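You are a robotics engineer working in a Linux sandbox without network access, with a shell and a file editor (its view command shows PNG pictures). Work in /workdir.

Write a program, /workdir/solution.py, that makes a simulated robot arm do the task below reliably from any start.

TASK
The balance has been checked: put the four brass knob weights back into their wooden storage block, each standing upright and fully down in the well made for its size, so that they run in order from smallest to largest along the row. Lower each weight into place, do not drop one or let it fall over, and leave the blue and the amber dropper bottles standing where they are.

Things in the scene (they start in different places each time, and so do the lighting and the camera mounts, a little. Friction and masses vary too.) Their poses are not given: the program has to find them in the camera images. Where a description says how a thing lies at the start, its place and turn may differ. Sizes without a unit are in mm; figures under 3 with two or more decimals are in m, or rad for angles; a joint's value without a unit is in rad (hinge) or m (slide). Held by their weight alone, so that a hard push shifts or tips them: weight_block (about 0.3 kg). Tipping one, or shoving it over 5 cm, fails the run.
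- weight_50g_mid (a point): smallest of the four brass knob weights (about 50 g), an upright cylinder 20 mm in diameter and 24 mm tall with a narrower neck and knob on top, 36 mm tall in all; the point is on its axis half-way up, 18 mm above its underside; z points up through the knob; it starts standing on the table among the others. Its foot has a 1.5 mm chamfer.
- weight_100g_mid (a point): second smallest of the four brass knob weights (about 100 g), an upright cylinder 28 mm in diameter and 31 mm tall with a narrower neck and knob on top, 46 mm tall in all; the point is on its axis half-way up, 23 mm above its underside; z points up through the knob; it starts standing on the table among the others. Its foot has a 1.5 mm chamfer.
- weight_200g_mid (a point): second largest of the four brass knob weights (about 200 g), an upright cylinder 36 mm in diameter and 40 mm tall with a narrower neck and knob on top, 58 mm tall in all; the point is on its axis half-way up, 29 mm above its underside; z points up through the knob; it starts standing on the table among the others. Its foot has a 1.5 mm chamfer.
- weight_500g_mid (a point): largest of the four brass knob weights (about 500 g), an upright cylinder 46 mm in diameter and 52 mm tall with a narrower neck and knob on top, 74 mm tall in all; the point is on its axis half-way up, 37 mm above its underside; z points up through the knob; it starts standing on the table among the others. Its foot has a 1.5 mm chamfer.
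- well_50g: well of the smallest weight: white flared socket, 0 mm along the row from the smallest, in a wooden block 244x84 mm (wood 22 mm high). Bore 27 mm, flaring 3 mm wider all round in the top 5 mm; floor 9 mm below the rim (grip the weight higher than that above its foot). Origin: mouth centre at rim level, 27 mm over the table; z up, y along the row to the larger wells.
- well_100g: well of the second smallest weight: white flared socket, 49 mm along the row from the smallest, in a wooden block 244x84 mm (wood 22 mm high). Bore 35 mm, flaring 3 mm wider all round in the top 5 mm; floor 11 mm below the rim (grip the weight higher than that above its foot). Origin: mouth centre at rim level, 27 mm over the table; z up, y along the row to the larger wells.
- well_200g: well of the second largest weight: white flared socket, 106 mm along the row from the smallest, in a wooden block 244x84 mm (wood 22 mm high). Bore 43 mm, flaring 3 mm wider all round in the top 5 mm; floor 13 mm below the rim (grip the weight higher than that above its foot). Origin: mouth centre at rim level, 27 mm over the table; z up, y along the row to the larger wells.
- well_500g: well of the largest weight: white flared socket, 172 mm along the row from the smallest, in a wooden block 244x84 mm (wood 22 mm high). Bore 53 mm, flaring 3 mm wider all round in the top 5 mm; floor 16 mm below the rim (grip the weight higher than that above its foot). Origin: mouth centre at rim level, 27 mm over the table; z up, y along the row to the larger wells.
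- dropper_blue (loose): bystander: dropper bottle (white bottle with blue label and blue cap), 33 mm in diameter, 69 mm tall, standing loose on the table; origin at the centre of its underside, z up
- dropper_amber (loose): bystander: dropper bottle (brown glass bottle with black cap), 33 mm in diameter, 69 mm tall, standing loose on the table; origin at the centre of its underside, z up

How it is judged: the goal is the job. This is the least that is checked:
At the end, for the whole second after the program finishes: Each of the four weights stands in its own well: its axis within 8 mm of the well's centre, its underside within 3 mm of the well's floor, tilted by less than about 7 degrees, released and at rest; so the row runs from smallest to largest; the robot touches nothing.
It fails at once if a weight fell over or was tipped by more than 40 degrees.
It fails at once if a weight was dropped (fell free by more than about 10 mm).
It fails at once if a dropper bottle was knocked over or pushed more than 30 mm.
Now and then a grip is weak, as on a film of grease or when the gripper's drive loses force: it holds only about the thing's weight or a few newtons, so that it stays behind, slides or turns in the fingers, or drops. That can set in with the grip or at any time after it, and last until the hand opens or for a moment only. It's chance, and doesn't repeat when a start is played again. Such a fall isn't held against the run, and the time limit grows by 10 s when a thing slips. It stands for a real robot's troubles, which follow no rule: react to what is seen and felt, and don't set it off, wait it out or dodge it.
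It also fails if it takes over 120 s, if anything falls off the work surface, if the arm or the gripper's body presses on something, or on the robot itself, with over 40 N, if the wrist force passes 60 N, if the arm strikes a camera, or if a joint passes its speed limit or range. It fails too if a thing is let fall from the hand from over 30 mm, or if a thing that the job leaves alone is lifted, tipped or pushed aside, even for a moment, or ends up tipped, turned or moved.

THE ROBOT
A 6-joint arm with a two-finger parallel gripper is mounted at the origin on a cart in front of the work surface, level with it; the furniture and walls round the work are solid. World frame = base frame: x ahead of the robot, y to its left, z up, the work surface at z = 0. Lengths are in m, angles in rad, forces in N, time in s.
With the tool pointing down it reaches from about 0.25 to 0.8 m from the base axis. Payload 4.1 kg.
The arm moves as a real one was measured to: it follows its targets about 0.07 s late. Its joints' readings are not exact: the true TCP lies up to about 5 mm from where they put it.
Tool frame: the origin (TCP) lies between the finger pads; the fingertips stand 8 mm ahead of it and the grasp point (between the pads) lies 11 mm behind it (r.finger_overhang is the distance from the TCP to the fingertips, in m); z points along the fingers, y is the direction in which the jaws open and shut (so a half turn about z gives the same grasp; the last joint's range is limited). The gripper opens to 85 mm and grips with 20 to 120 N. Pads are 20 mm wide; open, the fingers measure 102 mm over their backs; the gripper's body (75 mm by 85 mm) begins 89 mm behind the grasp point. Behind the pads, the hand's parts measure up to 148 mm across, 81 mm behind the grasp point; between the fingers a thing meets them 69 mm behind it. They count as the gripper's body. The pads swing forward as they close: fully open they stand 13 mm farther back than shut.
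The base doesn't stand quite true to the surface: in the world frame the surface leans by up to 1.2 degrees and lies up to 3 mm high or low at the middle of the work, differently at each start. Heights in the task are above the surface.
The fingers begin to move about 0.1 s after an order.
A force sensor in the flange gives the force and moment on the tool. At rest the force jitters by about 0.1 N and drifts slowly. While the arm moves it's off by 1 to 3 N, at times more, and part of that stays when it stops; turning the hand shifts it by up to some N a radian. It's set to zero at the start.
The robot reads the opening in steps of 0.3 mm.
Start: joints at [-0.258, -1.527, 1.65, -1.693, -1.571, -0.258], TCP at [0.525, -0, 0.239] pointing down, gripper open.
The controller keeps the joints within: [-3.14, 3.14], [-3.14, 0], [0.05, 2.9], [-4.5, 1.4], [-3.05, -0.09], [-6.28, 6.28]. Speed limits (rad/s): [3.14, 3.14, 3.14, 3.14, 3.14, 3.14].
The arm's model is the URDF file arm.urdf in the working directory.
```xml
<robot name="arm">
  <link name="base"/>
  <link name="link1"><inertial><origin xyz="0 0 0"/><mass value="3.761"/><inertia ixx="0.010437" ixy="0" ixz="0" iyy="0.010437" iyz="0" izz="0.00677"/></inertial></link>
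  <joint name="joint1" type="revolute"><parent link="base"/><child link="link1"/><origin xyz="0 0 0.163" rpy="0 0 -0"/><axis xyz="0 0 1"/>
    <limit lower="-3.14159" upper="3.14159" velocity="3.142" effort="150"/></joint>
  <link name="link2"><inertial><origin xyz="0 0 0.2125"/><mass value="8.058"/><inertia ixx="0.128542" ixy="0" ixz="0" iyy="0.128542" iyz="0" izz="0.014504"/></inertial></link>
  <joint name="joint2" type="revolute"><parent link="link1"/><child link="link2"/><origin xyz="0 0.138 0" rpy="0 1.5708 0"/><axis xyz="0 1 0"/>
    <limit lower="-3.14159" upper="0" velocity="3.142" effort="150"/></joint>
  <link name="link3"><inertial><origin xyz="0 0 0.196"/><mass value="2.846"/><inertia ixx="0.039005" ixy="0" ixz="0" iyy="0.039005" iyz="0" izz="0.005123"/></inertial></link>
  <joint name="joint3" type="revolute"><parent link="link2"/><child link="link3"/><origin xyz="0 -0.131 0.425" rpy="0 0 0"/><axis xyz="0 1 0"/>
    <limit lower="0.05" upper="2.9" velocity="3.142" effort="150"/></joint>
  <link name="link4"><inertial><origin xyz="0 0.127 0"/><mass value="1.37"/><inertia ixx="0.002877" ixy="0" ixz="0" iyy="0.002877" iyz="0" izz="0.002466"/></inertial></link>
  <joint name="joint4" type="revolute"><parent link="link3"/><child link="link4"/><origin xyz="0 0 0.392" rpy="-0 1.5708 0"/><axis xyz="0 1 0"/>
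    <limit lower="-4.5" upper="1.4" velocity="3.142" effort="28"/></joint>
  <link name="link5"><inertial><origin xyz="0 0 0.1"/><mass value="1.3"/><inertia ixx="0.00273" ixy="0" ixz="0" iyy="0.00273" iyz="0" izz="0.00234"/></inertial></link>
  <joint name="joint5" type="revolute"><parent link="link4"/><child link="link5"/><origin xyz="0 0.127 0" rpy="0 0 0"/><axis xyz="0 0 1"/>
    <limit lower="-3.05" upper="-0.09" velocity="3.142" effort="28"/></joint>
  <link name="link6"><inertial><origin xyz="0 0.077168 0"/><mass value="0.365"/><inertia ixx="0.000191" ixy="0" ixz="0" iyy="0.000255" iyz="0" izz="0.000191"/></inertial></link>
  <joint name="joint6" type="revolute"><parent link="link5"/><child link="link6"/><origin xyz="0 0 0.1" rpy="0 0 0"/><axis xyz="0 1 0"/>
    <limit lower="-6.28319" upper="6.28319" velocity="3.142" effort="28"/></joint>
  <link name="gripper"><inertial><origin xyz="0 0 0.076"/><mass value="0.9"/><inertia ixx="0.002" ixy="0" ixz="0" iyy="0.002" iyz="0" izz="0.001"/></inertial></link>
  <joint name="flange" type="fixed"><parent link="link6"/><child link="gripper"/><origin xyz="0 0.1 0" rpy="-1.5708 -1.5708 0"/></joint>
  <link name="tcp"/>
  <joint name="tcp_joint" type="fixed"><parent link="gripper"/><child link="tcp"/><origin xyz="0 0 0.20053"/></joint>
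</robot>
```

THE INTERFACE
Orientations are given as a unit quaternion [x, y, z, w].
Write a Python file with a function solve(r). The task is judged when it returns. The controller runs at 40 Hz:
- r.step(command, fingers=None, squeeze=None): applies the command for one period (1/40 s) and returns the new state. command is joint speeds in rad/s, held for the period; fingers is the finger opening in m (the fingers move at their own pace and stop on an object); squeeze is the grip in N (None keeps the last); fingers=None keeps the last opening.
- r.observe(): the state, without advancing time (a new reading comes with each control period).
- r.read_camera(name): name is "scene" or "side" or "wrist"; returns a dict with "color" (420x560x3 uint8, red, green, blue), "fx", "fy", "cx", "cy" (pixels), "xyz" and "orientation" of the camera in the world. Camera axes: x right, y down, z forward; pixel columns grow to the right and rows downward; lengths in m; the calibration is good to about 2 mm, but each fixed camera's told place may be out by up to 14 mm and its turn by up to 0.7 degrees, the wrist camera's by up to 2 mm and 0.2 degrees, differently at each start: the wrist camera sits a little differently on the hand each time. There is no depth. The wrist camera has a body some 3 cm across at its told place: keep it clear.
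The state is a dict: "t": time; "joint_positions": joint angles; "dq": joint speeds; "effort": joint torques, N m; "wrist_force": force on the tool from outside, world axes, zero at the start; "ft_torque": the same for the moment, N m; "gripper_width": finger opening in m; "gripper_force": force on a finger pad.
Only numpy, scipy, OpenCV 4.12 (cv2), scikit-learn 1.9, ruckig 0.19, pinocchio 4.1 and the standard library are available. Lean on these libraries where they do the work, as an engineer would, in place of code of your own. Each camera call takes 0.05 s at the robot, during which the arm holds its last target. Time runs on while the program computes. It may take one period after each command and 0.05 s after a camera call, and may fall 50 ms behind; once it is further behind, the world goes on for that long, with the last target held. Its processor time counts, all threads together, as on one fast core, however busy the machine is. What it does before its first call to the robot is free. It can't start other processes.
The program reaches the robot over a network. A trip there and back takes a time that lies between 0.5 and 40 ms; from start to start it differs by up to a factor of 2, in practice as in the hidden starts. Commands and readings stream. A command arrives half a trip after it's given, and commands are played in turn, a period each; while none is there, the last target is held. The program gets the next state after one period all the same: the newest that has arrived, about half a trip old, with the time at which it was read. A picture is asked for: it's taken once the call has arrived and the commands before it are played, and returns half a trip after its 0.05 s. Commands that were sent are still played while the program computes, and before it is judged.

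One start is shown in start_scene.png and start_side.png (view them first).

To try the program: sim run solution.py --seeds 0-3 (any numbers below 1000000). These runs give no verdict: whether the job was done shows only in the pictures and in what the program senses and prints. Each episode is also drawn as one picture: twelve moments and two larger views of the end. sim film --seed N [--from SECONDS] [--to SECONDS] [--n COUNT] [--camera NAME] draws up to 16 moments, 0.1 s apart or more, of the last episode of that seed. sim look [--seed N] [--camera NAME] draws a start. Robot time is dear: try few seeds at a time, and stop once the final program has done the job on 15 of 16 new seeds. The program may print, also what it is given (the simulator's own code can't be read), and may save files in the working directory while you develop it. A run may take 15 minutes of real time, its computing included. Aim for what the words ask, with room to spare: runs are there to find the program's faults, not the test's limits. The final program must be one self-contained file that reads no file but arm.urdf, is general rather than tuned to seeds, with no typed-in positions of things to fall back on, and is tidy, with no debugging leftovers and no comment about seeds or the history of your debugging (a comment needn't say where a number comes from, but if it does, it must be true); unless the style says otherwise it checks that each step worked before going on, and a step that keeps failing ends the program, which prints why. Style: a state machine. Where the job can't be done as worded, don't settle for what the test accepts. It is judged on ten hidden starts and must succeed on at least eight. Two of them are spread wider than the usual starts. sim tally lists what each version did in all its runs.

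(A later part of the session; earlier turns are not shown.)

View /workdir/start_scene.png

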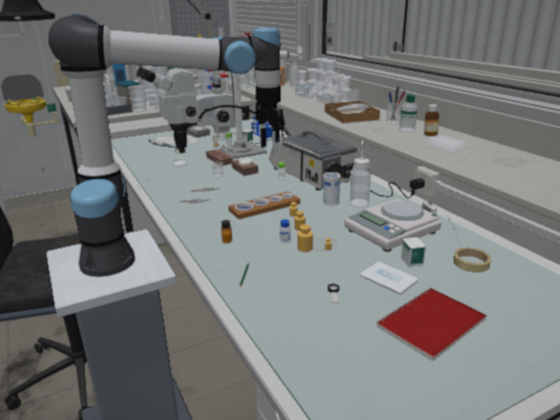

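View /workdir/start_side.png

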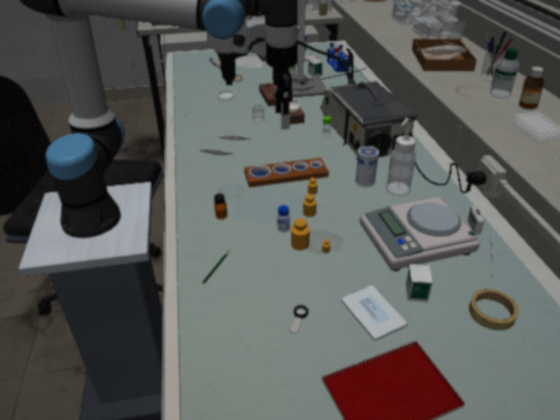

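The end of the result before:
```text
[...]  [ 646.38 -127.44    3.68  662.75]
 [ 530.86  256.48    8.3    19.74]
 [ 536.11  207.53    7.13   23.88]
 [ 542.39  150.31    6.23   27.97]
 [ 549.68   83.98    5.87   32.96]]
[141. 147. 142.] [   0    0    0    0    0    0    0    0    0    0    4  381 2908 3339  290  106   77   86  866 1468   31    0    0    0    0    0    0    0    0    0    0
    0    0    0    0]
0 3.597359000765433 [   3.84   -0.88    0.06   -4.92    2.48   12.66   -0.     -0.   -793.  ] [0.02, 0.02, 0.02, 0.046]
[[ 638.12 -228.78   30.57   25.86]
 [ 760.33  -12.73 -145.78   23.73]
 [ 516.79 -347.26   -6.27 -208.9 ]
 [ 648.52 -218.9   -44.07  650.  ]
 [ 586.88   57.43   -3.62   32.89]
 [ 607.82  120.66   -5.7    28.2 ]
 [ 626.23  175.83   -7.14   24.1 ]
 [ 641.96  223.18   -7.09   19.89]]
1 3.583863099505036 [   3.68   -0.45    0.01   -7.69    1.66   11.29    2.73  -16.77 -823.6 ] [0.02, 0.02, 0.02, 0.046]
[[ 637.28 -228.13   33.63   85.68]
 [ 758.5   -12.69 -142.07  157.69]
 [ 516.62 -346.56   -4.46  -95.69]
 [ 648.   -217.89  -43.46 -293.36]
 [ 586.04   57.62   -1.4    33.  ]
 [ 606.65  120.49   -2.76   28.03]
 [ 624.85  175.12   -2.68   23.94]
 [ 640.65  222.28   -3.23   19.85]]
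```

```bash
cd /workdir; mkdir -p looks; for s in $(seq 0 23); do f=$(sim look --seed $s --camera wrist | sed 's/picture: //'); cp $f looks/w$s.png; done; python3 -c "
import cv2,numpy as np
im=[cv2.imread(f'looks/w{i}.png') for i in range(24)]
for i,x in enumerate(im):
  hsv=cv2.cvtColor(x.astype(np.float32)/255,cv2.COLOR_BGR2HSV);m=((hsv[...,0]<70)&(hsv[...,1]>.35)&(hsv[...,2]>.12)).astype(np.uint8)
  n,l,st,_=cv2.connectedComponentsWithStats(m)
  print(i,np.median(x[:240].reshape(-1,3),0),[(int(st[j,4]),*(np.median(hsv[l==j],0)*[1,100,100]).round().astype(int).tolist()) for j in np.argsort(-st[:,4]) if j and st[j,4]>80])
im=[cv2.resize(i[:330],(448,264),interpolation=cv2.INTER_AREA) for i in im]
cv2.imwrite('pics/m.png',np.vstack([np.hstack(im[i:i+4]) for i in range(0,24,4)]))"
```

View /workdir/pics/m.png

```text
0 [130. 130. 120.] [(6405, 26, 60, 47), (1796, 41, 65, 56), (1117, 41, 65, 56), (694, 41, 64, 49), (335, 41, 64, 38), (325, 33, 86, 33)]
1 [140. 145. 139.] [(7235, 24, 57, 51), (1712, 35, 59, 60), (886, 35, 55, 58), (362, 28, 56, 38), (244, 34, 56, 55), (185, 34, 55, 58)]
2 [138. 137. 130.] [(6679, 28, 62, 50), (1743, 39, 69, 60), (650, 39, 68, 56), (397, 32, 87, 34), (366, 39, 69, 58), (365, 39, 67, 37)]
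3 [144. 146. 137.] [(7117, 28, 61, 51), (1418, 40, 67, 63), (1403, 40, 66, 49), (422, 40, 67, 56), (385, 34, 85, 33), (284, 40, 66, 48)]
4 [155. 155. 146.] [(6481, 26, 59, 58), (1884, 39, 48, 30), (1017, 39, 55, 30), (595, 39, 62, 65), (346, 39, 62, 64), (314, 28, 59, 42)]
5 [161. 158. 146.] [(7921, 28, 61, 52), (2034, 41, 67, 65), (686, 41, 68, 70), (538, 40, 66, 30), (472, 41, 67, 50), (411, 32, 84, 33)]
6 [152. 150. 144.] [(6525, 27, 61, 56), (1259, 40, 67, 65), (487, 40, 62, 27), (355, 40, 60, 27), (333, 40, 66, 58), (327, 32, 87, 42)]
7 [141. 141. 134.] [(7873, 26, 62, 45), (1502, 41, 68, 68), (609, 41, 66, 33), (339, 32, 85, 37), (236, 41, 62, 25), (216, 41, 68, 66)]
8 [154. 149. 136.] [(7442, 27, 59, 51), (1946, 41, 66, 56), (625, 39, 65, 27), (461, 41, 66, 55), (298, 40, 66, 46), (246, 33, 91, 42)]
9 [152. 151. 143.] [(6065, 25, 51, 55), (1326, 39, 58, 64), (925, 39, 59, 64), (375, 39, 55, 66), (331, 26, 48, 42), (285, 39, 59, 60)]
10 [128. 133. 128.] [(7036, 26, 63, 52), (1480, 40, 71, 51), (1453, 40, 70, 66), (583, 40, 71, 48), (403, 32, 86, 32), (287, 40, 70, 54)]
11 [144. 144. 138.] [(6945, 27, 63, 54), (733, 39, 69, 62), (689, 39, 66, 33), (603, 39, 69, 58), (402, 32, 91, 45), (344, 39, 68, 45)]
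12 [136. 137. 129.] [(5664, 26, 62, 47), (1854, 38, 66, 42), (1194, 38, 68, 62), (617, 38, 67, 60), (352, 32, 85, 34), (334, 38, 66, 55)]
13 [145. 144. 137.] [(7533, 25, 58, 51), (1257, 39, 62, 63), (1178, 40, 55, 32), (823, 40, 61, 52), (358, 29, 59, 37), (344, 40, 62, 59)]
14 [128. 130. 124.] [(5861, 24, 51, 46), (1549, 38, 60, 61), (322, 38, 55, 51), (306, 28, 57, 38), (208, 37, 57, 56)]
15 [141. 141. 135.] [(7186, 24, 53, 51), (1356, 37, 62, 65), (1075, 38, 66, 62), (336, 38, 63, 25), (319, 27, 49, 38), (252, 37, 60, 60)]
16 [138. 139. 132.] [(7024, 24, 55, 54), (1468, 40, 61, 60), (795, 40, 60, 65), (372, 40, 59, 65), (265, 27, 54, 42), (194, 40, 58, 64)]
17 [150. 148. 136.] [(7656, 28, 58, 47), (1593, 38, 66, 35), (974, 39, 66, 67), (592, 39, 67, 44), (392, 32, 88, 36), (320, 39, 67, 52)]
18 [128. 132. 126.] [(7688, 28, 64, 49), (2008, 39, 71, 60), (1136, 39, 70, 51), (454, 40, 71, 60), (323, 32, 84, 33), (286, 39, 69, 45)]
19 [156. 153. 143.] [(4888, 25, 52, 58), (1557, 40, 67, 67), (1128, 40, 66, 44), (638, 40, 67, 55), (395, 33, 86, 34), (248, 40, 67, 62)]
20 [133. 134. 126.] [(5411, 24, 54, 47), (1674, 38, 66, 42), (871, 38, 65, 31), (737, 37, 62, 58), (396, 29, 57, 36)]
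21 [151. 151. 142.] [(6959, 27, 62, 58), (1456, 40, 69, 69), (940, 39, 69, 70), (611, 40, 68, 62), (319, 33, 86, 38), (161, 39, 62, 25)]
22 [145. 144. 135.] [(7141, 25, 61, 51), (1564, 40, 69, 68), (1346, 40, 69, 56), (693, 40, 68, 31), (316, 32, 85, 38), (288, 40, 69, 61)]
23 [135. 142. 137.] [(7986, 28, 65, 50), (1575, 40, 71, 62), (1328, 40, 70, 53), (435, 40, 71, 65), (432, 32, 91, 46), (318, 40, 69, 52)]
```

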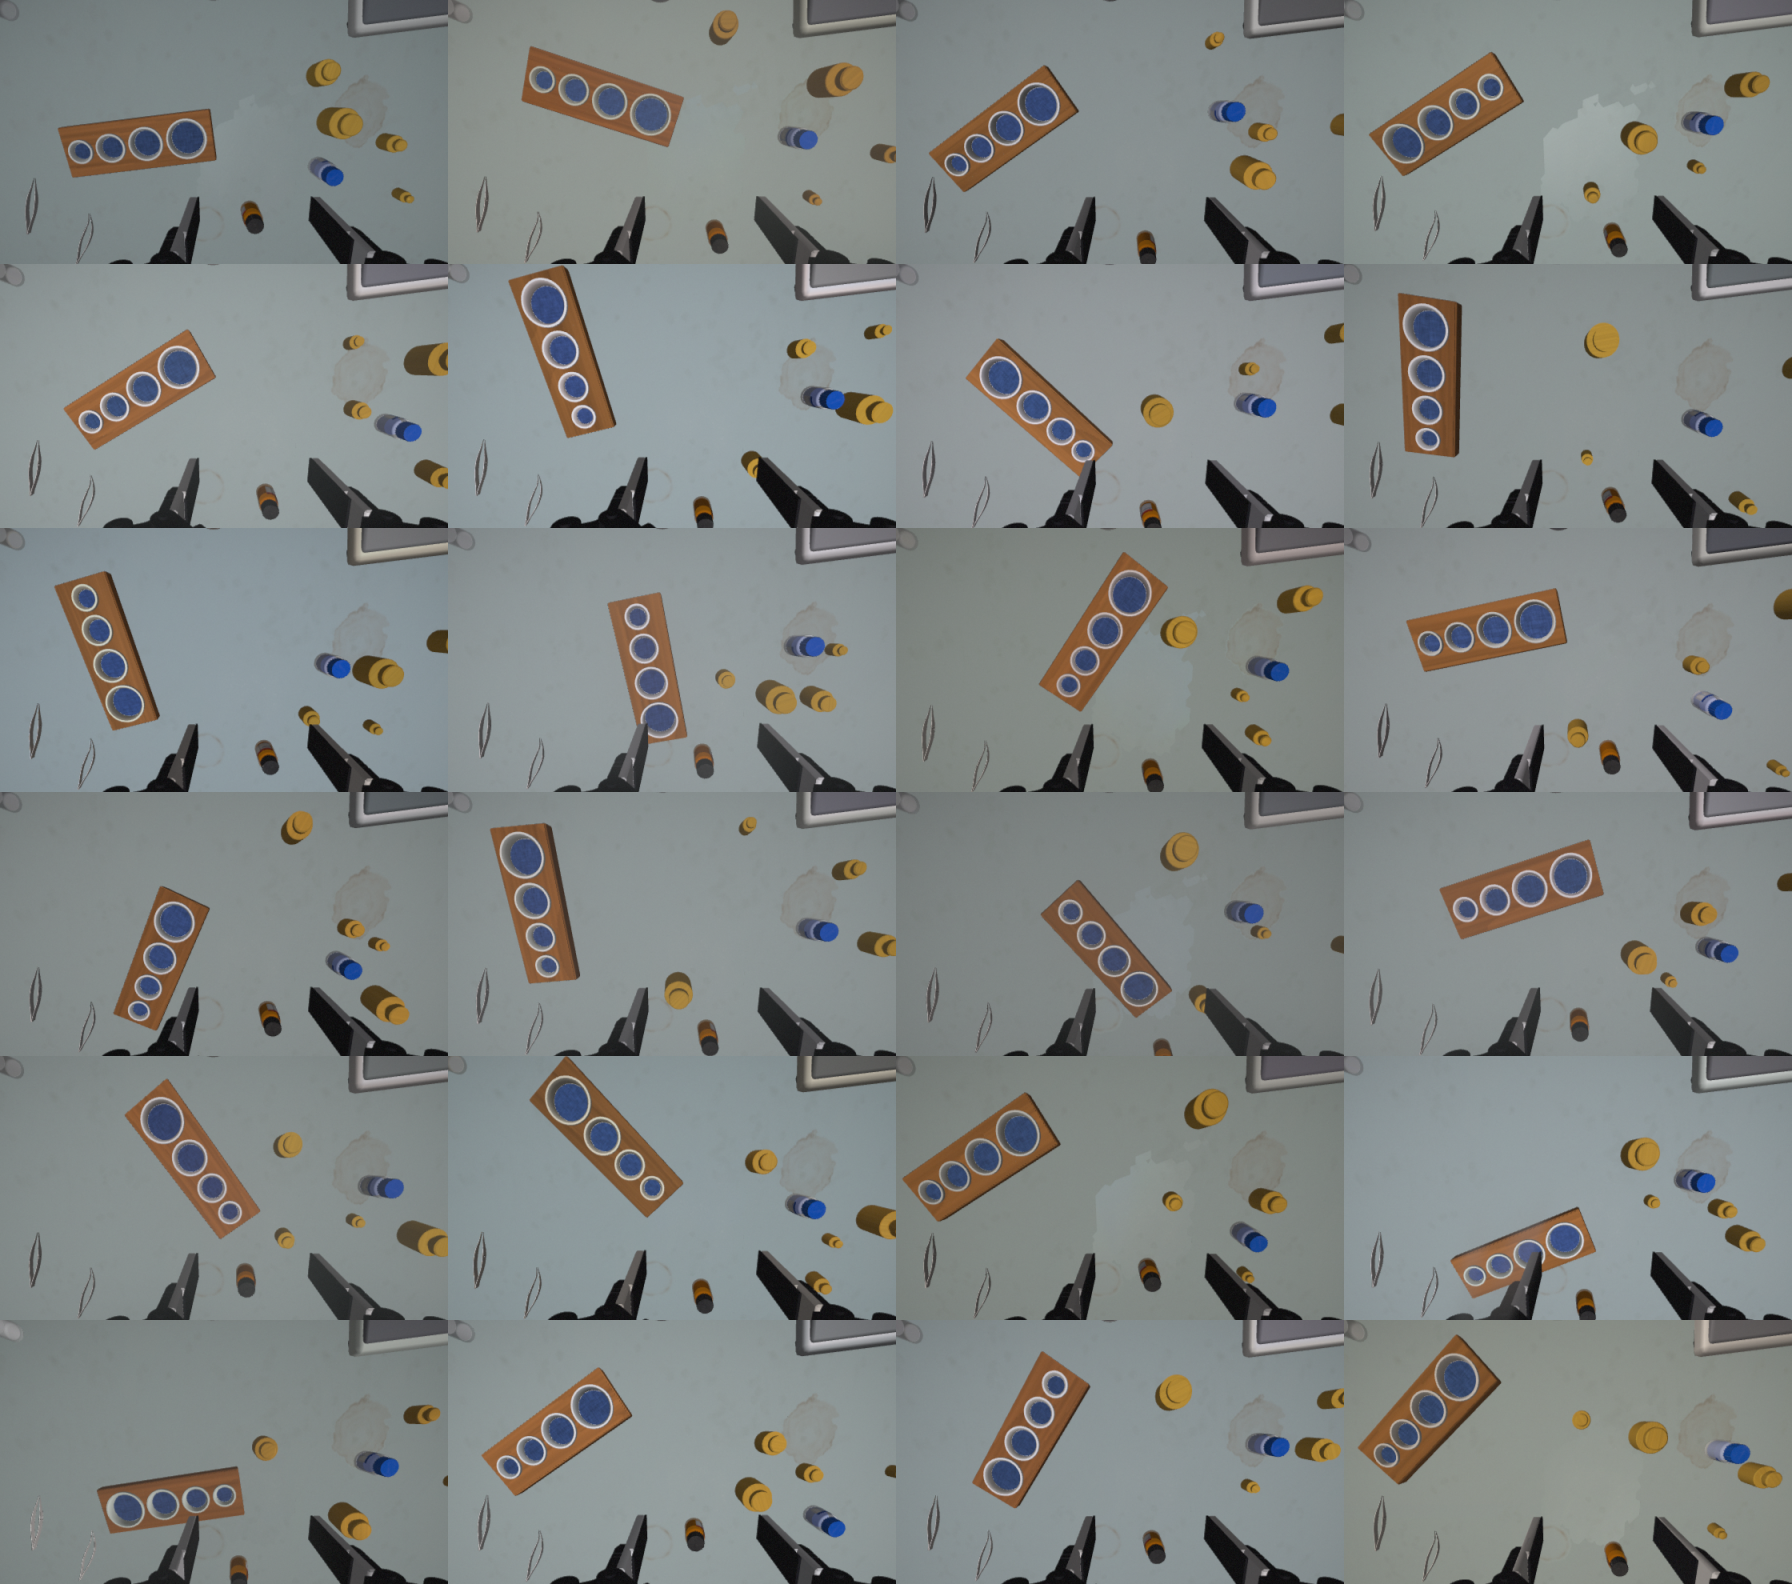

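```bash
cd /workdir; cat > solution.py <<'E'
"""Put four brass knob weights into their wells in the wooden storage block.

A survey with the wrist camera finds the weights, the wells, the table plane, the
camera's mounting error and the free space. A state machine then moves the weights,
largest first, and checks each step by sight and by feel. Units: m, rad, N, s.
"""
from dataclasses import dataclass
from enum import Enum, auto

import cv2
import numpy as np
import pinocchio as pin
from scipy import ndimage, sparse
from scipy.optimize import least_squares
from scipy.sparse.csgraph import dijkstra
from scipy.spatial.transform import Rotation

DT = 1 / 40
UP = np.array([0.0, 0.0, 1.0])

RIM_HEIGHT = 0.027
WOOD_HEIGHT = 0.022
SOCKET_WALL = 0.0065        # from the bore to the socket's outside
BLOCK_HALF = np.array([0.122, 0.042])
BLOCK_MIDDLE = 0.0925       # along the row from the smallest well

HOVER_HEIGHT = 0.125        # TCP over the table: the fingers clear weights and bottles
CARRY_HEIGHT = 0.037        # a carried weight's foot over the table
FREE_SPEED = 0.35
CARRY_SPEED = 0.15
TURN_SPEED = 1.7
SQUEEZE = 40.0
JAW_PLAY = 0.011            # gap on each side of a weight before gripping
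MAX_TRIES = 5

# Places (x, y, z, yaw) from which the wrist camera covers the work area.
SURVEY_POSES = [(0.54, -0.17, 0.26, 0.0), (0.39, -0.20, 0.22, -0.5), (0.40, 0.06, 0.26, 0.0)]
EXTRA_POSES = [(0.60, 0.10, 0.30, 0.0), (0.60, -0.25, 0.28, 0.0), (0.45, -0.33, 0.26, -0.8),
               (0.33, -0.10, 0.28, 0.0)]


class Abort(Exception):
    """The job cannot go on; the message says why."""


def unit(angle):
    return np.array([np.cos(angle), np.sin(angle), 0.0])


def wrap(angle):
    return (angle + np.pi) % (2 * np.pi) - np.pi


def circle(count):
    angles = np.linspace(0, 2 * np.pi, count, endpoint=False)
    return np.c_[np.cos(angles), np.sin(angles)]


def lathe(*rings):
    """Points on a solid of revolution given as (radius, height) rings."""
    return np.vstack([np.c_[radius * circle(36), np.full(36, z)] for radius, z in rings])


@dataclass(eq=False)
class Weight:
    """A weight and its well: their sizes and what is known about them."""
    name: str
    mass: float
    diameter: float
    shoulder: float
    height: float
    bore: float
    depth: float
    along: float
    foot: np.ndarray = None     # centre of the underside
    well: np.ndarray = None     # the well's axis at table level
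    stored: bool = False
    tries: int = 0

    def __post_init__(self):
        r = self.radius = self.diameter / 2
        self.shape = lathe((r - 0.0015, 0), (r, 0.0015), (r, self.shoulder - 0.0005),
                           (0.65 * r, self.height - 0.001))
        outside = self.bore / 2 + SOCKET_WALL
        self.socket = lathe((outside, WOOD_HEIGHT), (outside, RIM_HEIGHT))

    @property
    def seat(self):
        """Centre of the well's floor."""
        return self.well + (RIM_HEIGHT - self.depth) * UP


def make_weights():
    """The set, in the order it is put away."""
    return [Weight("500 g", 0.50, 0.046, 0.052, 0.074, 0.053, 0.016, 0.172),
            Weight("200 g", 0.20, 0.036, 0.040, 0.058, 0.043, 0.013, 0.106),
            Weight("100 g", 0.10, 0.028, 0.031, 0.046, 0.035, 0.011, 0.049),
            Weight("50 g", 0.05, 0.020, 0.024, 0.036, 0.027, 0.009, 0.0)]


# ---------------------------------------------------------------- motion

def tool_rotation(yaw):
    return Rotation.from_euler("ZX", [yaw, np.pi]).as_matrix()


class Arm:
    """Cartesian motion of the TCP. A pose is (x, y, z, yaw) with the tool pointing down."""

    def __init__(self, robot):
        self.model = pin.buildModelFromUrdf("arm.urdf")
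        self.data = self.model.createData()
        self.frame = self.model.getFrameId("tcp")
        self.robot = robot
        self.state = robot.observe()
        self.q = np.array(self.state["joint_positions"])
        position, rotation = self.forward(self.q)
        self.pose = np.r_[position, np.arctan2(rotation[1, 0], rotation[0, 0])]

    @property
    def width(self):
        return self.state["gripper_width"]

    @property
    def force(self):
        return np.asarray(self.state["wrist_force"])

    def forward(self, q):
        pin.framesForwardKinematics(self.model, self.data, np.asarray(q))
        tcp = self.data.oMf[self.frame]
        return tcp.translation.copy(), tcp.rotation.copy()

    def inverse(self, pose, q):
        goal = tool_rotation(*pose[3:])
        for _ in range(20):
            position, rotation = self.forward(q)
            error = np.r_[pose[:3] - position, pin.log3(goal @ rotation.T)]
            if np.abs(error).max() < 1e-6:
                if np.all((q > self.model.lowerPositionLimit + 0.03)
                          & (q < self.model.upperPositionLimit - 0.03)):
                    return q
                break
            jacobian = pin.computeFrameJacobian(self.model, self.data, q, self.frame,
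                                                pin.LOCAL_WORLD_ALIGNED)
            q = q + np.linalg.solve(jacobian, error)
        raise Abort(f"the pose {pose.round(3)} is out of reach")

    def tip_reach(self, width):
        """How far the fingertips stand ahead of the TCP; they swing back as they open."""
        return self.robot.finger_overhang - 0.013 * (width / 0.085) ** 2.5

    def track(self, pose):
        """Go to a nearby pose in one period, or in more if the joint speeds need it."""
        q = self.inverse(pose, self.q)
        speeds = (q - self.q) / DT
        periods = max(1, int(np.ceil(np.abs(speeds).max() / 2.6)))
        for _ in range(periods):
            self.state = self.robot.step(speeds / periods)
        self.q, self.pose = q, pose.copy()

    def follow(self, poses, speed, guard=None, ramp=0.3, turn=TURN_SPEED):
        """Run smoothly through the poses. Returns False if the guard stopped the motion."""
        knots = np.vstack([self.pose, poses])
        legs = np.diff(knots, axis=0)
        spans = np.maximum(np.linalg.norm(legs[:, :3], axis=1) / speed,
                           np.abs(legs[:, 3:]).max(axis=1) / turn)
        times = np.r_[0, np.cumsum(spans + 1e-6)]
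        window = 2 * int(ramp / DT / 2) + 1
        lead = window // 2 + 1
        clock = np.arange(1 - lead, np.ceil(times[-1] / DT) + lead + 1) * DT
        path = np.column_stack([np.interp(clock, times, column) for column in knots.T])
        for size in (window, 3):
            path = ndimage.uniform_filter1d(path, size, axis=0, mode="nearest")
        for pose in path:
            stride = pose - self.pose
            self.track(pose)
            if guard and guard():
                braking = int(np.linalg.norm(stride[:3]) / DT / 0.05)
                for share in np.linspace(1, 0, braking + 2)[1:-1]:
                    self.track(self.pose + share * stride)
                return False
        return True

    def go(self, pose, speed=FREE_SPEED, **options):
        return self.follow([pose], speed, **options)

    def at_height(self, z):
        return np.r_[self.pose[:2], z, self.pose[3:]]

    def rest(self, seconds, **grip):
        """Hold still; returns the wrist force, averaged over the last readings."""
        forces = []
        for _ in range(round(seconds / DT)):
            self.state = self.robot.step(np.zeros(6), **grip)
            forces.append(self.force)
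        return np.mean(forces[-4:], axis=0)

    def set_fingers(self, width):
        """Move the fingers and wait until they have stopped."""
        self.rest(0.25, fingers=width, squeeze=SQUEEZE)
        for _ in range(15):
            before = self.width
            self.rest(0.1)
            if abs(self.width - before) < 0.0004:
                break


# ---------------------------------------------------------------- vision

# An outline is described by how far it extends, in pixels, in each of these directions.
DIRECTIONS = circle(24)
EVERY_SIDE = np.ones(len(DIRECTIONS), bool)
FOOT_SIDE = DIRECTIONS[:, 1] < -0.4     # the part of a held weight that no finger hides
GOOD_FIT = 1.3                          # rms misfit in pixels


def opened(mask, size=3):
    kernel = cv2.getStructuringElement(cv2.MORPH_ELLIPSE, (size, size))
    return cv2.morphologyEx(mask.astype(np.uint8), cv2.MORPH_OPEN, kernel)


def largest_region(mask):
    count, labels, stats, _ = cv2.connectedComponentsWithStats(mask.astype(np.uint8), connectivity=4)
    if count < 2:
        return np.zeros(mask.shape, bool)
    return labels == 1 + np.argmax(stats[1:, cv2.CC_STAT_AREA])


def rms(values):
    return float(np.sqrt(np.mean(np.square(values))))


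class Outline:
    """A contour in one view."""

    def __init__(self, view, contour, grow):
        self.view = view
        self.extent = (contour @ DIRECTIONS.T).max(axis=0) + grow
        self.centre = (contour.min(axis=0) + contour.max(axis=0)) / 2

    def misfit(self, points):
        return (self.view.project(points) @ DIRECTIONS.T).max(axis=0) - self.extent

    def fit(self, shape, z, sides=EVERY_SIDE):
        """Place an upright shape, with its origin at height z, on this outline."""
        start = self.view.cast(self.centre, z + shape[:, 2].mean())[:2]
        result = least_squares(lambda xy: self.misfit(shape + np.r_[xy, z])[sides], start,
                               method="lm", xtol=1e-4, ftol=1e-3)
        return np.r_[result.x, z], rms(result.fun)


class View:
    """One wrist camera picture with its geometry."""

    def __init__(self, shot, mount):
        self.image = shot["color"]
        self.focal = np.array([shot["fx"], shot["fy"]])
        self.principal = np.array([shot["cx"], shot["cy"]])
        self.told = np.array(shot["xyz"]), Rotation.from_quat(shot["orientation"]).as_matrix()
        self.remount(mount)
        rgb = self.image.astype(np.float32)
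        red, green, blue = cv2.split(rgb)
        self.warm = opened((red - blue > np.maximum(0.27 * red, 12)) & (red > green)) > 0
        smooth = cv2.GaussianBlur(rgb * self.warm[..., None], (0, 0), 1.0)
        self.hue = cv2.cvtColor(smooth, cv2.COLOR_RGB2HSV)[..., 0]
        self.brass = None
        self.blobs, self.sockets = [], []

    def remount(self, mount):
        """Correct the told camera pose by a shift and a rotation vector in camera axes."""
        origin, axes = self.told
        self.origin, self.axes = origin + axes @ mount[:3], axes @ pin.exp3(mount[3:])

    def project(self, points):
        local = (points - self.origin) @ self.axes
        return local[..., :2] / np.maximum(local[..., 2:], 1e-3) * self.focal + self.principal

    def cast(self, pixel, z):
        ray = self.axes @ np.r_[(pixel - self.principal) / self.focal, 1]
        return self.origin + ray * (z - self.origin[2]) / ray[2]

    def segment(self, wood_hue):
        """Find brass blobs, which are yellower than the wood, and round holes in the wood."""
        yellow = self.hue > wood_hue + 6
        self.brass = opened(self.warm & yellow, 5)
        limit = np.array(self.warm.shape[::-1]) - 2
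        for contour in cv2.findContours(self.brass, cv2.RETR_EXTERNAL, cv2.CHAIN_APPROX_NONE)[0]:
            if cv2.contourArea(contour) > 70 and contour.min() > 1 and np.all(contour < limit):
                self.blobs.append(Outline(self, contour[:, 0], 0.3))
        contours, tree = cv2.findContours(self.warm.astype(np.uint8), cv2.RETR_CCOMP,
                                          cv2.CHAIN_APPROX_NONE)
        for index, contour in enumerate(contours):
            area = cv2.contourArea(contour)
            if tree[0, index, 3] >= 0 and area > max(250, 0.93 * cv2.contourArea(cv2.convexHull(contour))):
                self.sockets.append(Outline(self, contour[:, 0], -0.6))

    def open_table(self):
        """Mask of the pixels that show bare table or a weight."""
        level = cv2.GaussianBlur(np.log(self.image.astype(np.float32) + 20), (0, 0), 1.0)
        step = cv2.morphologyEx(level, cv2.MORPH_GRADIENT, np.ones((3, 3), np.uint8)).max(axis=2)
        even = (step < 0.06) & (self.image[..., 1] > 60) & ~self.warm
        table = largest_region(opened(even, 5)).astype(np.uint8)
        return cv2.dilate(table | self.brass, np.ones((5, 5), np.uint8)) > 0


def best_match(outlines, shape, z, near=None, within=np.inf, tolerance=GOOD_FIT, sides=EVERY_SIDE):
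    """The (position, outline) that an upright shape fits best, or None."""
    best = None
    for outline in outlines:
        position, error = outline.fit(shape, z, sides)
        if error < tolerance and (near is None or np.linalg.norm(position[:2] - near[:2]) < within):
            best, tolerance = (position, outline), error
    return best


def identify(outlines, shapes):
    """For each shape, the (position, outline) sightings that agree best on one place."""
    sightings = [[] for _ in shapes]
    for outline in outlines:
        fits = [outline.fit(shape, 0.0) for shape in shapes]
        index = int(np.argmin([error for _, error in fits]))
        if fits[index][1] < GOOD_FIT:
            sightings[index].append((*fits[index], outline))
    groups = []
    for seen in sightings:
        clusters = [[s for s in seen if np.linalg.norm(s[0] - place) < 0.015] for place, _, _ in seen]
        best = max(clusters, key=lambda c: sum(GOOD_FIT - error for _, error, _ in c), default=[])
        groups.append([(position, outline) for position, _, outline in best])
    return groups


def table_height(plane, xy):
    return plane[0] + (np.asarray(xy)[..., :2] - [0.55, 0.0]) @ plane[1:]


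def adjust_bundle(views, shapes, groups):
    """Fit the camera mount, the table plane and the shapes' places to all sightings."""
    spread = np.array([0.003, 0.003, 0.001, 0.008, 0.008, 0.012, 0.005, 0.02, 0.02])

    def residuals(x):
        for view in views:
            view.remount(x[:6])
        parts = [x[:9] / spread]
        for shape, group, xy in zip(shapes, groups, x[9:].reshape(-1, 2)):
            points = shape + np.r_[xy, table_height(x[6:9], xy)]
            for _, outline in group:
                misfit = outline.misfit(points)
                # Apparent size depends on the colour threshold, so it counts for little.
                parts.append(misfit - 0.8 * misfit.mean())
        return np.concatenate(parts)

    places = [np.median([position[:2] for position, _ in group], axis=0) for group in groups]
    x = least_squares(residuals, np.r_[np.zeros(9), np.ravel(places)], loss="soft_l1",
                      x_scale="jac", ftol=1e-3, max_nfev=12).x
    residuals(x)
    return x[:6], x[6:9], [np.r_[xy, table_height(x[6:9], xy)] for xy in x[9:].reshape(-1, 2)]


# ---------------------------------------------------------------- free space

class Workspace:
    """Clearances over the table, and the grasps and routes that they allow."""
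    CELL = 0.005
    CORNER = np.array([0.22, -0.50])
    SIZE = (130, 190)

    def __init__(self, views, plane, weights):
        """A point is free if some view sees the table through it; the rest is clutter."""
        self.weights = weights
        self.cells = self.CORNER + self.CELL * np.indices(self.SIZE).reshape(2, -1).T
        ground = table_height(plane, self.cells)
        points = np.stack([np.c_[self.cells, ground + z] for z in (0.02, 0.04, 0.06, 0.10)])
        free = np.zeros(points.shape[:2], bool)
        for view in views:
            mask = np.pad(view.open_table(), 1)
            pixels = np.clip(view.project(points) + 1.5, 0, np.array(mask.shape[::-1]) - 1).astype(int)
            free |= mask[pixels[..., 1], pixels[..., 0]]
        self.low, self.high = (self.CELL * (ndimage.distance_transform_edt(f.reshape(self.SIZE)) - 1)
                               for f in (free[:3].all(axis=0), free[3] | free[2]))

    def sample(self, field, xy):
        return ndimage.map_coordinates(field, ((xy - self.CORNER) / self.CELL).T, order=1, mode="nearest")

    def block_distance(self, xy):
        smallest, largest = self.weights[-1].well[:2], self.weights[0].well[:2]
        row = (largest - smallest) / np.linalg.norm(largest - smallest)
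        local = (xy - smallest - BLOCK_MIDDLE * row) @ np.array([row, [-row[1], row[0]]]).T
        return np.linalg.norm(np.maximum(np.abs(local) - BLOCK_HALF, 0), axis=-1)

    def clearance(self, xy, weight):
        """Distance to the bottles, other clutter and all weights but the given one."""
        return np.min([self.sample(self.low, xy)]
                      + [np.linalg.norm(xy - w.foot[:2], axis=1) - w.radius
                         for w in self.weights if w is not weight], axis=0)

    def grasp_yaw(self, weight, preferred):
        """The hand's turn that leaves the most room round the fingers and knuckles."""
        inner = weight.radius + JAW_PLAY
        fingers = np.array([(x, side * y) for x in (-0.011, 0, 0.011)
                            for y in (inner, inner + 0.012) for side in (-1, 1)])
        knuckles = np.array([(x, y) for x in (-0.02, 0.02) for y in (-0.074, 0.074)])

        def score(yaw):
            axes = tool_rotation(yaw)[:2, :2].T
            xy = weight.foot[:2] + fingers @ axes
            room = min(self.clearance(xy, weight).min(), 0.025)
            beside_block = min(self.block_distance(xy).min(), 0.012)
            headroom = min(self.sample(self.high, weight.foot[:2] + knuckles @ axes).min(), 0.03)
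            return room + beside_block + 0.3 * headroom - 0.002 * abs(yaw - preferred)

        return max(preferred + np.radians(np.arange(-90, 91, 5)), key=score)

    def route(self, weight, start, goal):
        """Corners of a low route that keeps off the block where it can, or None if hemmed in."""
        room = self.clearance(self.cells, weight) - (weight.radius + 0.012)
        cost = (1 + 8 * np.clip(1 - room / 0.025, 0, None) ** 2 + 100 * (room < 0.004)
                + 1.5 * (self.block_distance(self.cells) < weight.radius))
        index = np.arange(len(cost)).reshape(self.SIZE)
        inner = index[2:-2, 2:-2].ravel()
        moves = [(0, 1), (1, 0), (1, 1), (1, -1), (1, 2), (2, 1), (1, -2), (2, -1)]
        tails = np.tile(inner, len(moves))
        heads = np.concatenate([inner + i * self.SIZE[1] + j for i, j in moves])
        lengths = np.repeat(np.linalg.norm(moves, axis=1), len(inner))
        graph = sparse.csr_matrix((lengths * (cost[tails] + cost[heads]), (tails, heads)),
                                  shape=(len(cost), len(cost)))
        first, last = (np.argmin(np.linalg.norm(self.cells - p[:2], axis=1)) for p in (start, goal))
        _, towards = dijkstra(graph, directed=False, indices=last, return_predecessors=True)
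        nodes = [first]
        while towards[nodes[-1]] >= 0:
            nodes.append(towards[nodes[-1]])
        away_from_goal = np.linalg.norm(self.cells[nodes] - goal[:2], axis=1) > 0.02
        if np.any(room[nodes][away_from_goal] < 0.005):
            return None
        corners = cv2.approxPolyDP(self.cells[nodes].astype(np.float32), 0.003, False)[:, 0]
        return np.vstack([start[:2], corners[1:-1], goal[:2]])


# ---------------------------------------------------------------- the job

class State(Enum):
    SURVEY = auto()
    CHOOSE = auto()
    APPROACH = auto()
    GRASP = auto()
    LIFT = auto()
    CARRY = auto()
    INSERT = auto()
    VERIFY = auto()
    SET_DOWN = auto()
    SEARCH = auto()
    DONE = auto()


class Job:
    """The state machine: each state is the method of that name and returns the next state."""

    def __init__(self, robot):
        self.robot = robot
        self.arm = Arm(robot)
        self.weights = make_weights()
        self.mount = np.zeros(6)
        self.plane = np.zeros(3)
        self.wood_hue = None
        self.space = None
        self.block_yaw = 0.0    # jaws across the row, camera towards the small wells
        self.weight = None      # the weight being moved
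        self.grip = None        # its foot in the tool frame
        self.grip_width = None

    def run(self):
        state = State.SURVEY
        try:
            while state is not State.DONE:
                state = getattr(self, state.name.lower())()
            self.say("all four weights stand in their wells")
        except Abort as reason:
            self.say(f"stopped in {state.name}: {reason}")

    def say(self, text):
        print(f"[{self.arm.state['t']:5.1f} s] {text}")

    def setback(self, what, next_state):
        self.say(f"{self.weight.name} weight: {what}")
        return next_state

    # Sensing and moves shared by the states

    def look(self, settle=0.2):
        self.arm.rest(settle)
        view = View(self.robot.read_camera("wrist"), self.mount)
        if self.wood_hue is not None:
            view.segment(self.wood_hue)
        return view

    def look_from(self, pose):
        """Rise clear of the things on the table, go to the pose and take a picture."""
        clear = max(self.arm.pose[2], self.ground(self.arm.pose) + HOVER_HEIGHT)
        self.arm.follow([self.arm.at_height(clear), pose], FREE_SPEED)
        return self.look()

    def ground(self, position):
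        return table_height(self.plane, position)

    def over(self, position, yaw, back=0.0, height=HOVER_HEIGHT):
        """A pose above a place; drawing the hand back brings the camera over it."""
        return np.r_[(position - back * unit(yaw))[:2], self.ground(position) + height, yaw]

    def held_foot(self):
        return self.arm.pose[:3] + tool_rotation(*self.arm.pose[3:]) @ self.grip

    def holding_at(self, foot, yaw):
        """The pose that brings the held weight's foot to a place."""
        return np.r_[foot - tool_rotation(yaw) @ self.grip, yaw]

    def grip_failing(self):
        return (abs(self.arm.width - self.grip_width) > 0.0015
                or self.arm.state["gripper_force"] < 0.3 * SQUEEZE)

    def shift_in_hand(self, view):
        """How far the held foot appears from where it is thought to be, or None if unseen."""
        foot = self.held_foot()
        match = best_match(view.blobs, self.weight.shape, foot[2], foot, 0.012, sides=FOOT_SIDE)
        return match and match[0] - foot

    def descend(self, z, speed, limit, resting):
        """Go down to a height; returns False if pushed back by more than the limit first."""
        return self.arm.go(self.arm.at_height(z), speed, ramp=min(0.25, 4 * speed),
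                           guard=lambda: self.arm.force[2] - resting[2] > limit)

    def touch_down(self, surface, slack):
        """Lower the held weight until it is supported, which is expected within the slack."""
        resting = self.arm.rest(0.2)
        limit = 2.5 + 5 * self.weight.mass
        z = self.arm.pose[2] + surface - self.held_foot()[2]
        return not (self.descend(min(z + slack, self.arm.pose[2]), 0.025, limit, resting)
                    and self.descend(z - 0.006, 0.008, limit, resting))

    def release(self):
        opening = self.weight.diameter + 2 * JAW_PLAY
        self.arm.set_fingers(opening)
        if self.arm.width < opening - JAW_PLAY:
            raise Abort("the fingers do not open")

    def update_wells(self, view):
        for w in self.weights:
            match = None if w.stored else best_match(view.sockets, w.socket, w.well[2], w.well, 0.03)
            if match:
                w.well = match[0]

    # States

    def survey(self):
        views = [self.look(DT)] + [self.look_from(pose) for pose in SURVEY_POSES]
        wood = np.concatenate([view.hue[largest_region(view.warm)] for view in views])
        if not wood.size:
            raise Abort("the block is not in sight")
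        self.wood_hue = np.median(wood)
        for view in views:
            view.segment(self.wood_hue)
        shapes, sockets = [w.shape for w in self.weights], [w.socket for w in self.weights]

        def sightings():
            return (identify([o for view in views for o in view.blobs], shapes),
                    identify([o for view in views for o in view.sockets], sockets))

        spare = list(EXTRA_POSES)
        while True:
            feet, wells = sightings()
            row = [group[0][0] for group in wells if group]
            if min(map(len, feet)) >= 2 and len(row) >= 2:
                break
            if not spare:
                raise Abort("the four weights and the block were not all found")
            views.append(self.look_from(spare.pop(0)))

        self.block_yaw = np.arctan2(*(row[-1] - row[0])[1::-1])
        middle = (row[0] + row[-1]) / 2
        across = self.block_yaw - np.copysign(np.pi / 2, self.block_yaw)
        views.append(self.look_from(self.over(middle, across, 0.03, 0.17)))
        views.append(self.look_from(self.over(middle, self.block_yaw, 0.08, 0.17)))
        feet, wells = sightings()
        if not all(feet + wells):
            raise Abort("the four weights and their wells were not all recognised")
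        self.mount, self.plane, places = adjust_bundle(views, shapes + sockets, feet + wells)
        for w, foot, well in zip(self.weights, places[:4], places[4:]):
            w.foot, w.well = foot, well
        self.update_wells(views[-1])
        self.space = Workspace(views, self.plane, self.weights)
        return State.CHOOSE

    def choose(self):
        self.weight = next((w for w in self.weights if not w.stored), None)
        return State.APPROACH if self.weight else State.DONE

    def approach(self):
        w = self.weight
        w.tries += 1
        if w.tries > MAX_TRIES:
            raise Abort(f"the {w.name} weight is not in its well after {MAX_TRIES} tries")
        self.arm.rest(DT, fingers=w.diameter + 2 * JAW_PLAY)
        view = self.look_from(self.over(w.foot, self.space.grasp_yaw(w, self.block_yaw), 0.02))
        match = best_match(view.blobs, w.shape, w.foot[2], w.foot, 0.02)
        if not match:
            return self.setback("not standing where it was expected", State.SEARCH)
        w.foot = match[0]
        return State.GRASP

    def grasp(self):
        w, arm = self.weight, self.arm
        yaw = arm.pose[3]
        self.grip = (w.depth + 0.005 + arm.tip_reach(w.diameter)) * UP
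        pose = self.holding_at(w.foot, yaw)
        above = np.r_[pose[:2], arm.pose[2] - 0.01, pose[3:]]
        resting = arm.force
        if not arm.follow([above, pose], 0.11, guard=lambda: arm.force[2] - resting[2] > 8):
            return self.setback("the fingers met something on the way down", State.SEARCH)
        arm.set_fingers(0.0)
        self.grip_width = arm.width
        shift = self.shift_in_hand(self.look(DT))
        if abs(arm.width - w.diameter) > 0.003 or shift is None:
            self.release()
            return self.setback("not gripped squarely", State.APPROACH)
        self.grip = self.grip + tool_rotation(yaw).T @ shift
        return State.LIFT

    def lift(self):
        w, arm = self.weight, self.arm
        w.foot = self.held_foot()
        rise = max(self.ground(w.foot) + CARRY_HEIGHT - w.foot[2], 0.01)
        if not arm.go(arm.at_height(arm.pose[2] + rise), 0.07, guard=self.grip_failing):
            return self.setback("the grip gave way while lifting", State.SET_DOWN)
        shift = self.shift_in_hand(self.look())
        if shift is None or np.linalg.norm(shift) > 0.0012:
            return self.setback("slipped while lifting", State.SET_DOWN)
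        return State.CARRY

    def carry(self):
        w, arm = self.weight, self.arm
        start, goal = self.held_foot(), w.well + CARRY_HEIGHT * UP
        corners = self.space.route(w, start, goal)
        if corners is None:
            feet = [start + 0.07 * UP, goal + 0.07 * UP, goal]
            yaws = [arm.pose[3], self.block_yaw, self.block_yaw]
        else:
            feet = np.c_[corners, self.ground(corners) + CARRY_HEIGHT][1:]
            covered = np.cumsum(np.linalg.norm(np.diff(corners, axis=0), axis=1) + 1e-9)
            yaws = arm.pose[3] + (self.block_yaw - arm.pose[3]) * covered / covered[-1]
        poses = [self.holding_at(foot, yaw) for foot, yaw in zip(feet, yaws)]
        if not arm.follow(poses, CARRY_SPEED, guard=self.grip_failing, turn=1.2):
            return self.setback("the grip gave way while carrying", State.SET_DOWN)
        return State.INSERT

    def insert(self):
        w, arm = self.weight, self.arm
        shift = self.shift_in_hand(self.look())
        if shift is None:
            return self.setback("no longer seen in the hand", State.SET_DOWN)
        touched = self.touch_down(w.seat[2], 0.004)
        gap = self.held_foot()[2] - w.seat[2]
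        if not touched or gap > 0.005:
            self.say(f"touched {touched} gap {gap}")
        self.release()
        return State.VERIFY

    def verify(self):
        w = self.weight
        view = self.look_from(self.over(w.well, self.block_yaw, 0.03, HOVER_HEIGHT + 0.01))
        match = best_match(view.blobs, w.shape, w.seat[2], w.seat, 0.005)
        if not match:
            return self.setback("not seen standing in its well", State.SEARCH)
        w.foot, w.stored = match[0], True
        self.update_wells(view)
        self.say(f"{w.name} weight stored")
        return State.CHOOSE

    def set_down(self):
        self.look()
        self.touch_down(self.ground(self.arm.pose), 0.004)
        self.release()
        self.weight.foot = np.r_[self.arm.pose[:2], self.ground(self.arm.pose)]
        return State.APPROACH

    def search(self):
        self.look_from(self.over(self.arm.pose[:3], self.arm.pose[3], 0.06, 0.17))
        raise Abort("lost")


def solve(r):
    cv2.setNumThreads(1)
    Job(r).run()
E
cat > devtail.py <<'E'

import pickle, os, time
class Rec:
    def __init__(s,r): s.r=r;s.log=[];s.shots=[];s.finger_overhang=r.finger_overhang;s.tag='';s.job=None
    def observe(s): return s.r.observe()
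    def step(s,*a,**k):
        x=s.r.step(*a,**k);s.log.append((s.tag,x,s.job.arm.pose.copy()));return x
    def read_camera(s,n):
        c=s.r.read_camera(n);s.shots.append((s.tag,s.job.arm.state['t'],c));return c
def solve(r):
    cv2.setNumThreads(1);np.set_printoptions(precision=1,suppress=True,linewidth=200)
    R=Rec(r);j=Job(R);R.job=j;notes=[]
    def wrapm(n):
        f=getattr(j,n)
        def g():
            R.tag=n;w=j.weight;f0=None if w is None else w.foot.copy();w0=[x.well for x in j.weights];o=f()
            if n=='survey':print('survey t=%.1f'%j.arm.state['t'],'mount',j.mount*1e3,'plane',j.plane*1e3,'yaw %.2f'%j.block_yaw)
            if n=='approach':notes.append(f'd{(w.foot-f0)[:2]*1e3}')
            if n=='grasp':notes.append('w%.1f F%.0f'%(j.arm.width*1e3,j.arm.state['gripper_force']))
            if n=='verify':notes.append(f'off{(w.foot-w.seat)[:2]*1e3} dwell %.1f'%max(np.linalg.norm(a-x.well)*1e3 for a,x in zip(w0,j.weights)))
            if n in('verify','set_down','search'):print('    ',*notes);notes.clear()
            return o
        setattr(j,n,g)
    for s in State:
        if s is not State.DONE:wrapm(s.name.lower())
    f1=j.shift_in_hand
    def sh(*a):
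        o=f1(*a);notes.append(f'{R.tag}:{None if o is None else (tool_rotation(j.arm.pose[3]).T@o)[:2]*1e3}');return o
    j.shift_in_hand=sh
    f2=j.touch_down
    def td(z,*a):
        o=f2(z,*a);notes.append('touch %s gap %.1f'%(o,(j.held_foot()[2]-z)*1e3));return o
    j.touch_down=td
    f3=Workspace.route
    def rt(*a):
        o=f3(*a)
        if o is None:notes.append('HIGH')
        return o
    Workspace.route=rt
    if 'inject' in globals(): inject(j,R)
    try:j.run()
    finally:
        n=f'data/run_{int(abs(R.shots[0][2]["color"].astype(int).sum()))%100000}.pkl';print(*notes,n)
        pickle.dump(dict(log=R.log,shots=R.shots,mount=j.mount,plane=j.plane,hue=j.wood_hue,w=[(w.foot,w.well) for w in j.weights],low=j.space and j.space.low,high=j.space and j.space.high),open(n,'wb'))
E
cat solution.py devtail.py > dev.py; sim run dev.py --seeds 0-2
```

```text
seed 0: ran (55.77 s, 0.4 s of it while the program computed)
  peaks (forces smoothed over 0.04 s; joint_speed as a share of its limit): {'wrist_N': 9.38, 'joint_speed': 0.62}
  printed:
    survey t=6.1 mount [-0.1 -5.4 -0.  -9.7  0.8 13. ] plane [ 1.7 -2.2 10.6] yaw 1.69
    [ 16.8 s] 500 g weight stored
         d[-1.  1.] grasp:[1.  0.6] w43.8 F42 lift:[1.  0.1] HIGH insert:[ 0.8 -0.4] touch True gap 0.6 off[ 0.2 -0.8] dwell 0.3
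    [ 22.0 s] 200 g weight: the grip gave way while carrying
         d[-0.9  1. ] grasp:[1.1 0.8] w33.2 F42 lift:[ 0.5 -0.3] HIGH touch True gap 4.0
    [ 37.4 s] 200 g weight stored
         d[0.3 0.2] grasp:[1.  0.7] w33.2 F42 lift:[ 0.3 -0.5] HIGH insert:[ 0.4 -0.6] touch True gap 0.0 off[ 0.3 -0.8] dwell 0.5
    [ 41.5 s] 100 g weight: not gripped squarely
    [ 44.7 s] 100 g weight: not gripped squarely
    [ 48.0 s] 100 g weight: not gripped squarely
    [ 51.2 s] 100 g weight: not gripped squarely
    [ 54.5 s] 100 g weight: not gripped squarely
    [ 54.5 s] stopped in APPROACH: the 100 g weight is not in its well after 5 tries
    d[-0.3  1. ] grasp:[1.  0.5] w50.0 F0 d[0.6 0.1] grasp:[0.9 0.5] w50.0 F0 d[0.6 0. ] grasp:[0.9 0.6] w50.0 F0 d[0.6 0. ] grasp:[0.9 0.6] w50.0 F0 d[0.6 0. ] grasp:[0.9 0.5] w50.0 F0 data/run_73640.pkl
seed 1: ran (49.98 s, 0.42 s of it while the program computed)
  peaks (forces smoothed over 0.04 s; joint_speed as a share of its limit): {'wrist_N': 8.81, 'joint_speed': 0.59}
  printed:
    survey t=10.7 mount [ 2.  -3.7 -0.2 -4.9 -1.  11.6] plane [ -3.3 -10.1  -6. ] yaw 1.26
    [ 21.7 s] 500 g weight stored
         d[-1.   0.4] grasp:[-0.1  0.6] w43.8 F43 lift:[-0.2 -0.7] HIGH insert:[-0.1 -0.3] touch True gap 2.2 off[ 0.1 -1. ] dwell 0.4
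    [ 31.4 s] 200 g weight stored
         d[-1.6  1.1] grasp:[0.2 0.2] w33.2 F42 lift:[ 0.2 -0.5] HIGH insert:[ 0.2 -0.1] touch True gap 1.6 off[ 0.8 -0.7] dwell 0.4
    [ 35.7 s] 100 g weight: not gripped squarely
    [ 38.9 s] 100 g weight: not gripped squarely
    [ 42.2 s] 100 g weight: not gripped squarely
    [ 45.4 s] 100 g weight: not gripped squarely
    [ 48.7 s] 100 g weight: not gripped squarely
    [ 48.7 s] stopped in APPROACH: the 100 g weight is not in its well after 5 tries
    d[-0.3  0.5] grasp:[0.4 0.2] w50.0 F0 d[ 0.9 -0.6] grasp:[0.4 0.2] w50.0 F0 d[ 1.  -0.4] grasp:[0.4 0.2] w50.0 F0 d[ 0.9 -0.6] grasp:[0.4 0.2] w50.0 F0 d[ 0.9 -0.5] grasp:[0.4 0.4] w50.0 F0 data/run_78199.pkl
seed 2: ran (52.89 s, 0.43 s of it while the program computed)
  peaks (forces smoothed over 0.04 s; joint_speed as a share of its limit): {'wrist_N': 11.27, 'joint_speed': 0.57}
  printed:
    survey t=9.6 mount [-0.4 -4.1 -0.1 -5.9  0.  10. ] plane [-1.5 -2.3 11.1] yaw 2.16
    [ 21.4 s] 500 g weight stored
         d[-0.4  0.2] grasp:[0.6 0.3] w43.8 F41 lift:[ 1.  -0.3] HIGH insert:[ 0.8 -0.5] touch True gap 2.0 off[ 0.3 -0.8] dwell 0.7
    [ 34.5 s] 200 g weight stored
         d[-0.4  0.9] grasp:[0.8 0.1] w33.2 F43 lift:[ 0.7 -0.2] HIGH insert:[ 0.4 -0.3] touch True gap 1.6 off[ 1.  -0.6] dwell 0.5
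    [ 38.6 s] 100 g weight: not gripped squarely
    [ 41.8 s] 100 g weight: not gripped squarely
    [ 45.1 s] 100 g weight: not gripped squarely
    [ 48.3 s] 100 g weight: not gripped squarely
    [ 51.6 s] 100 g weight: not gripped squarely
    [ 51.6 s] stopped in APPROACH: the 100 g weight is not in its well after 5 tries
    d[-0.6  0.5] grasp:[0.8 0. ] w50.0 F0 d[0.3 0.1] grasp:[0.8 0. ] w50.0 F0 d[0.3 0.1] grasp:[0.8 0.2] w50.0 F0 d[0.4 0. ] grasp:[0.8 0. ] w50.0 F0 d[0.3 0.1] grasp:[0.8 0.1] w50.0 F0 data/run_32146.pkl
seed 0 drawn, picture: /workdir/pics/film_5_0.png
seed 1 drawn, picture: /workdir/pics/film_5_1.png
seed 2 drawn, picture: /workdir/pics/film_5_2.png
3 run
```

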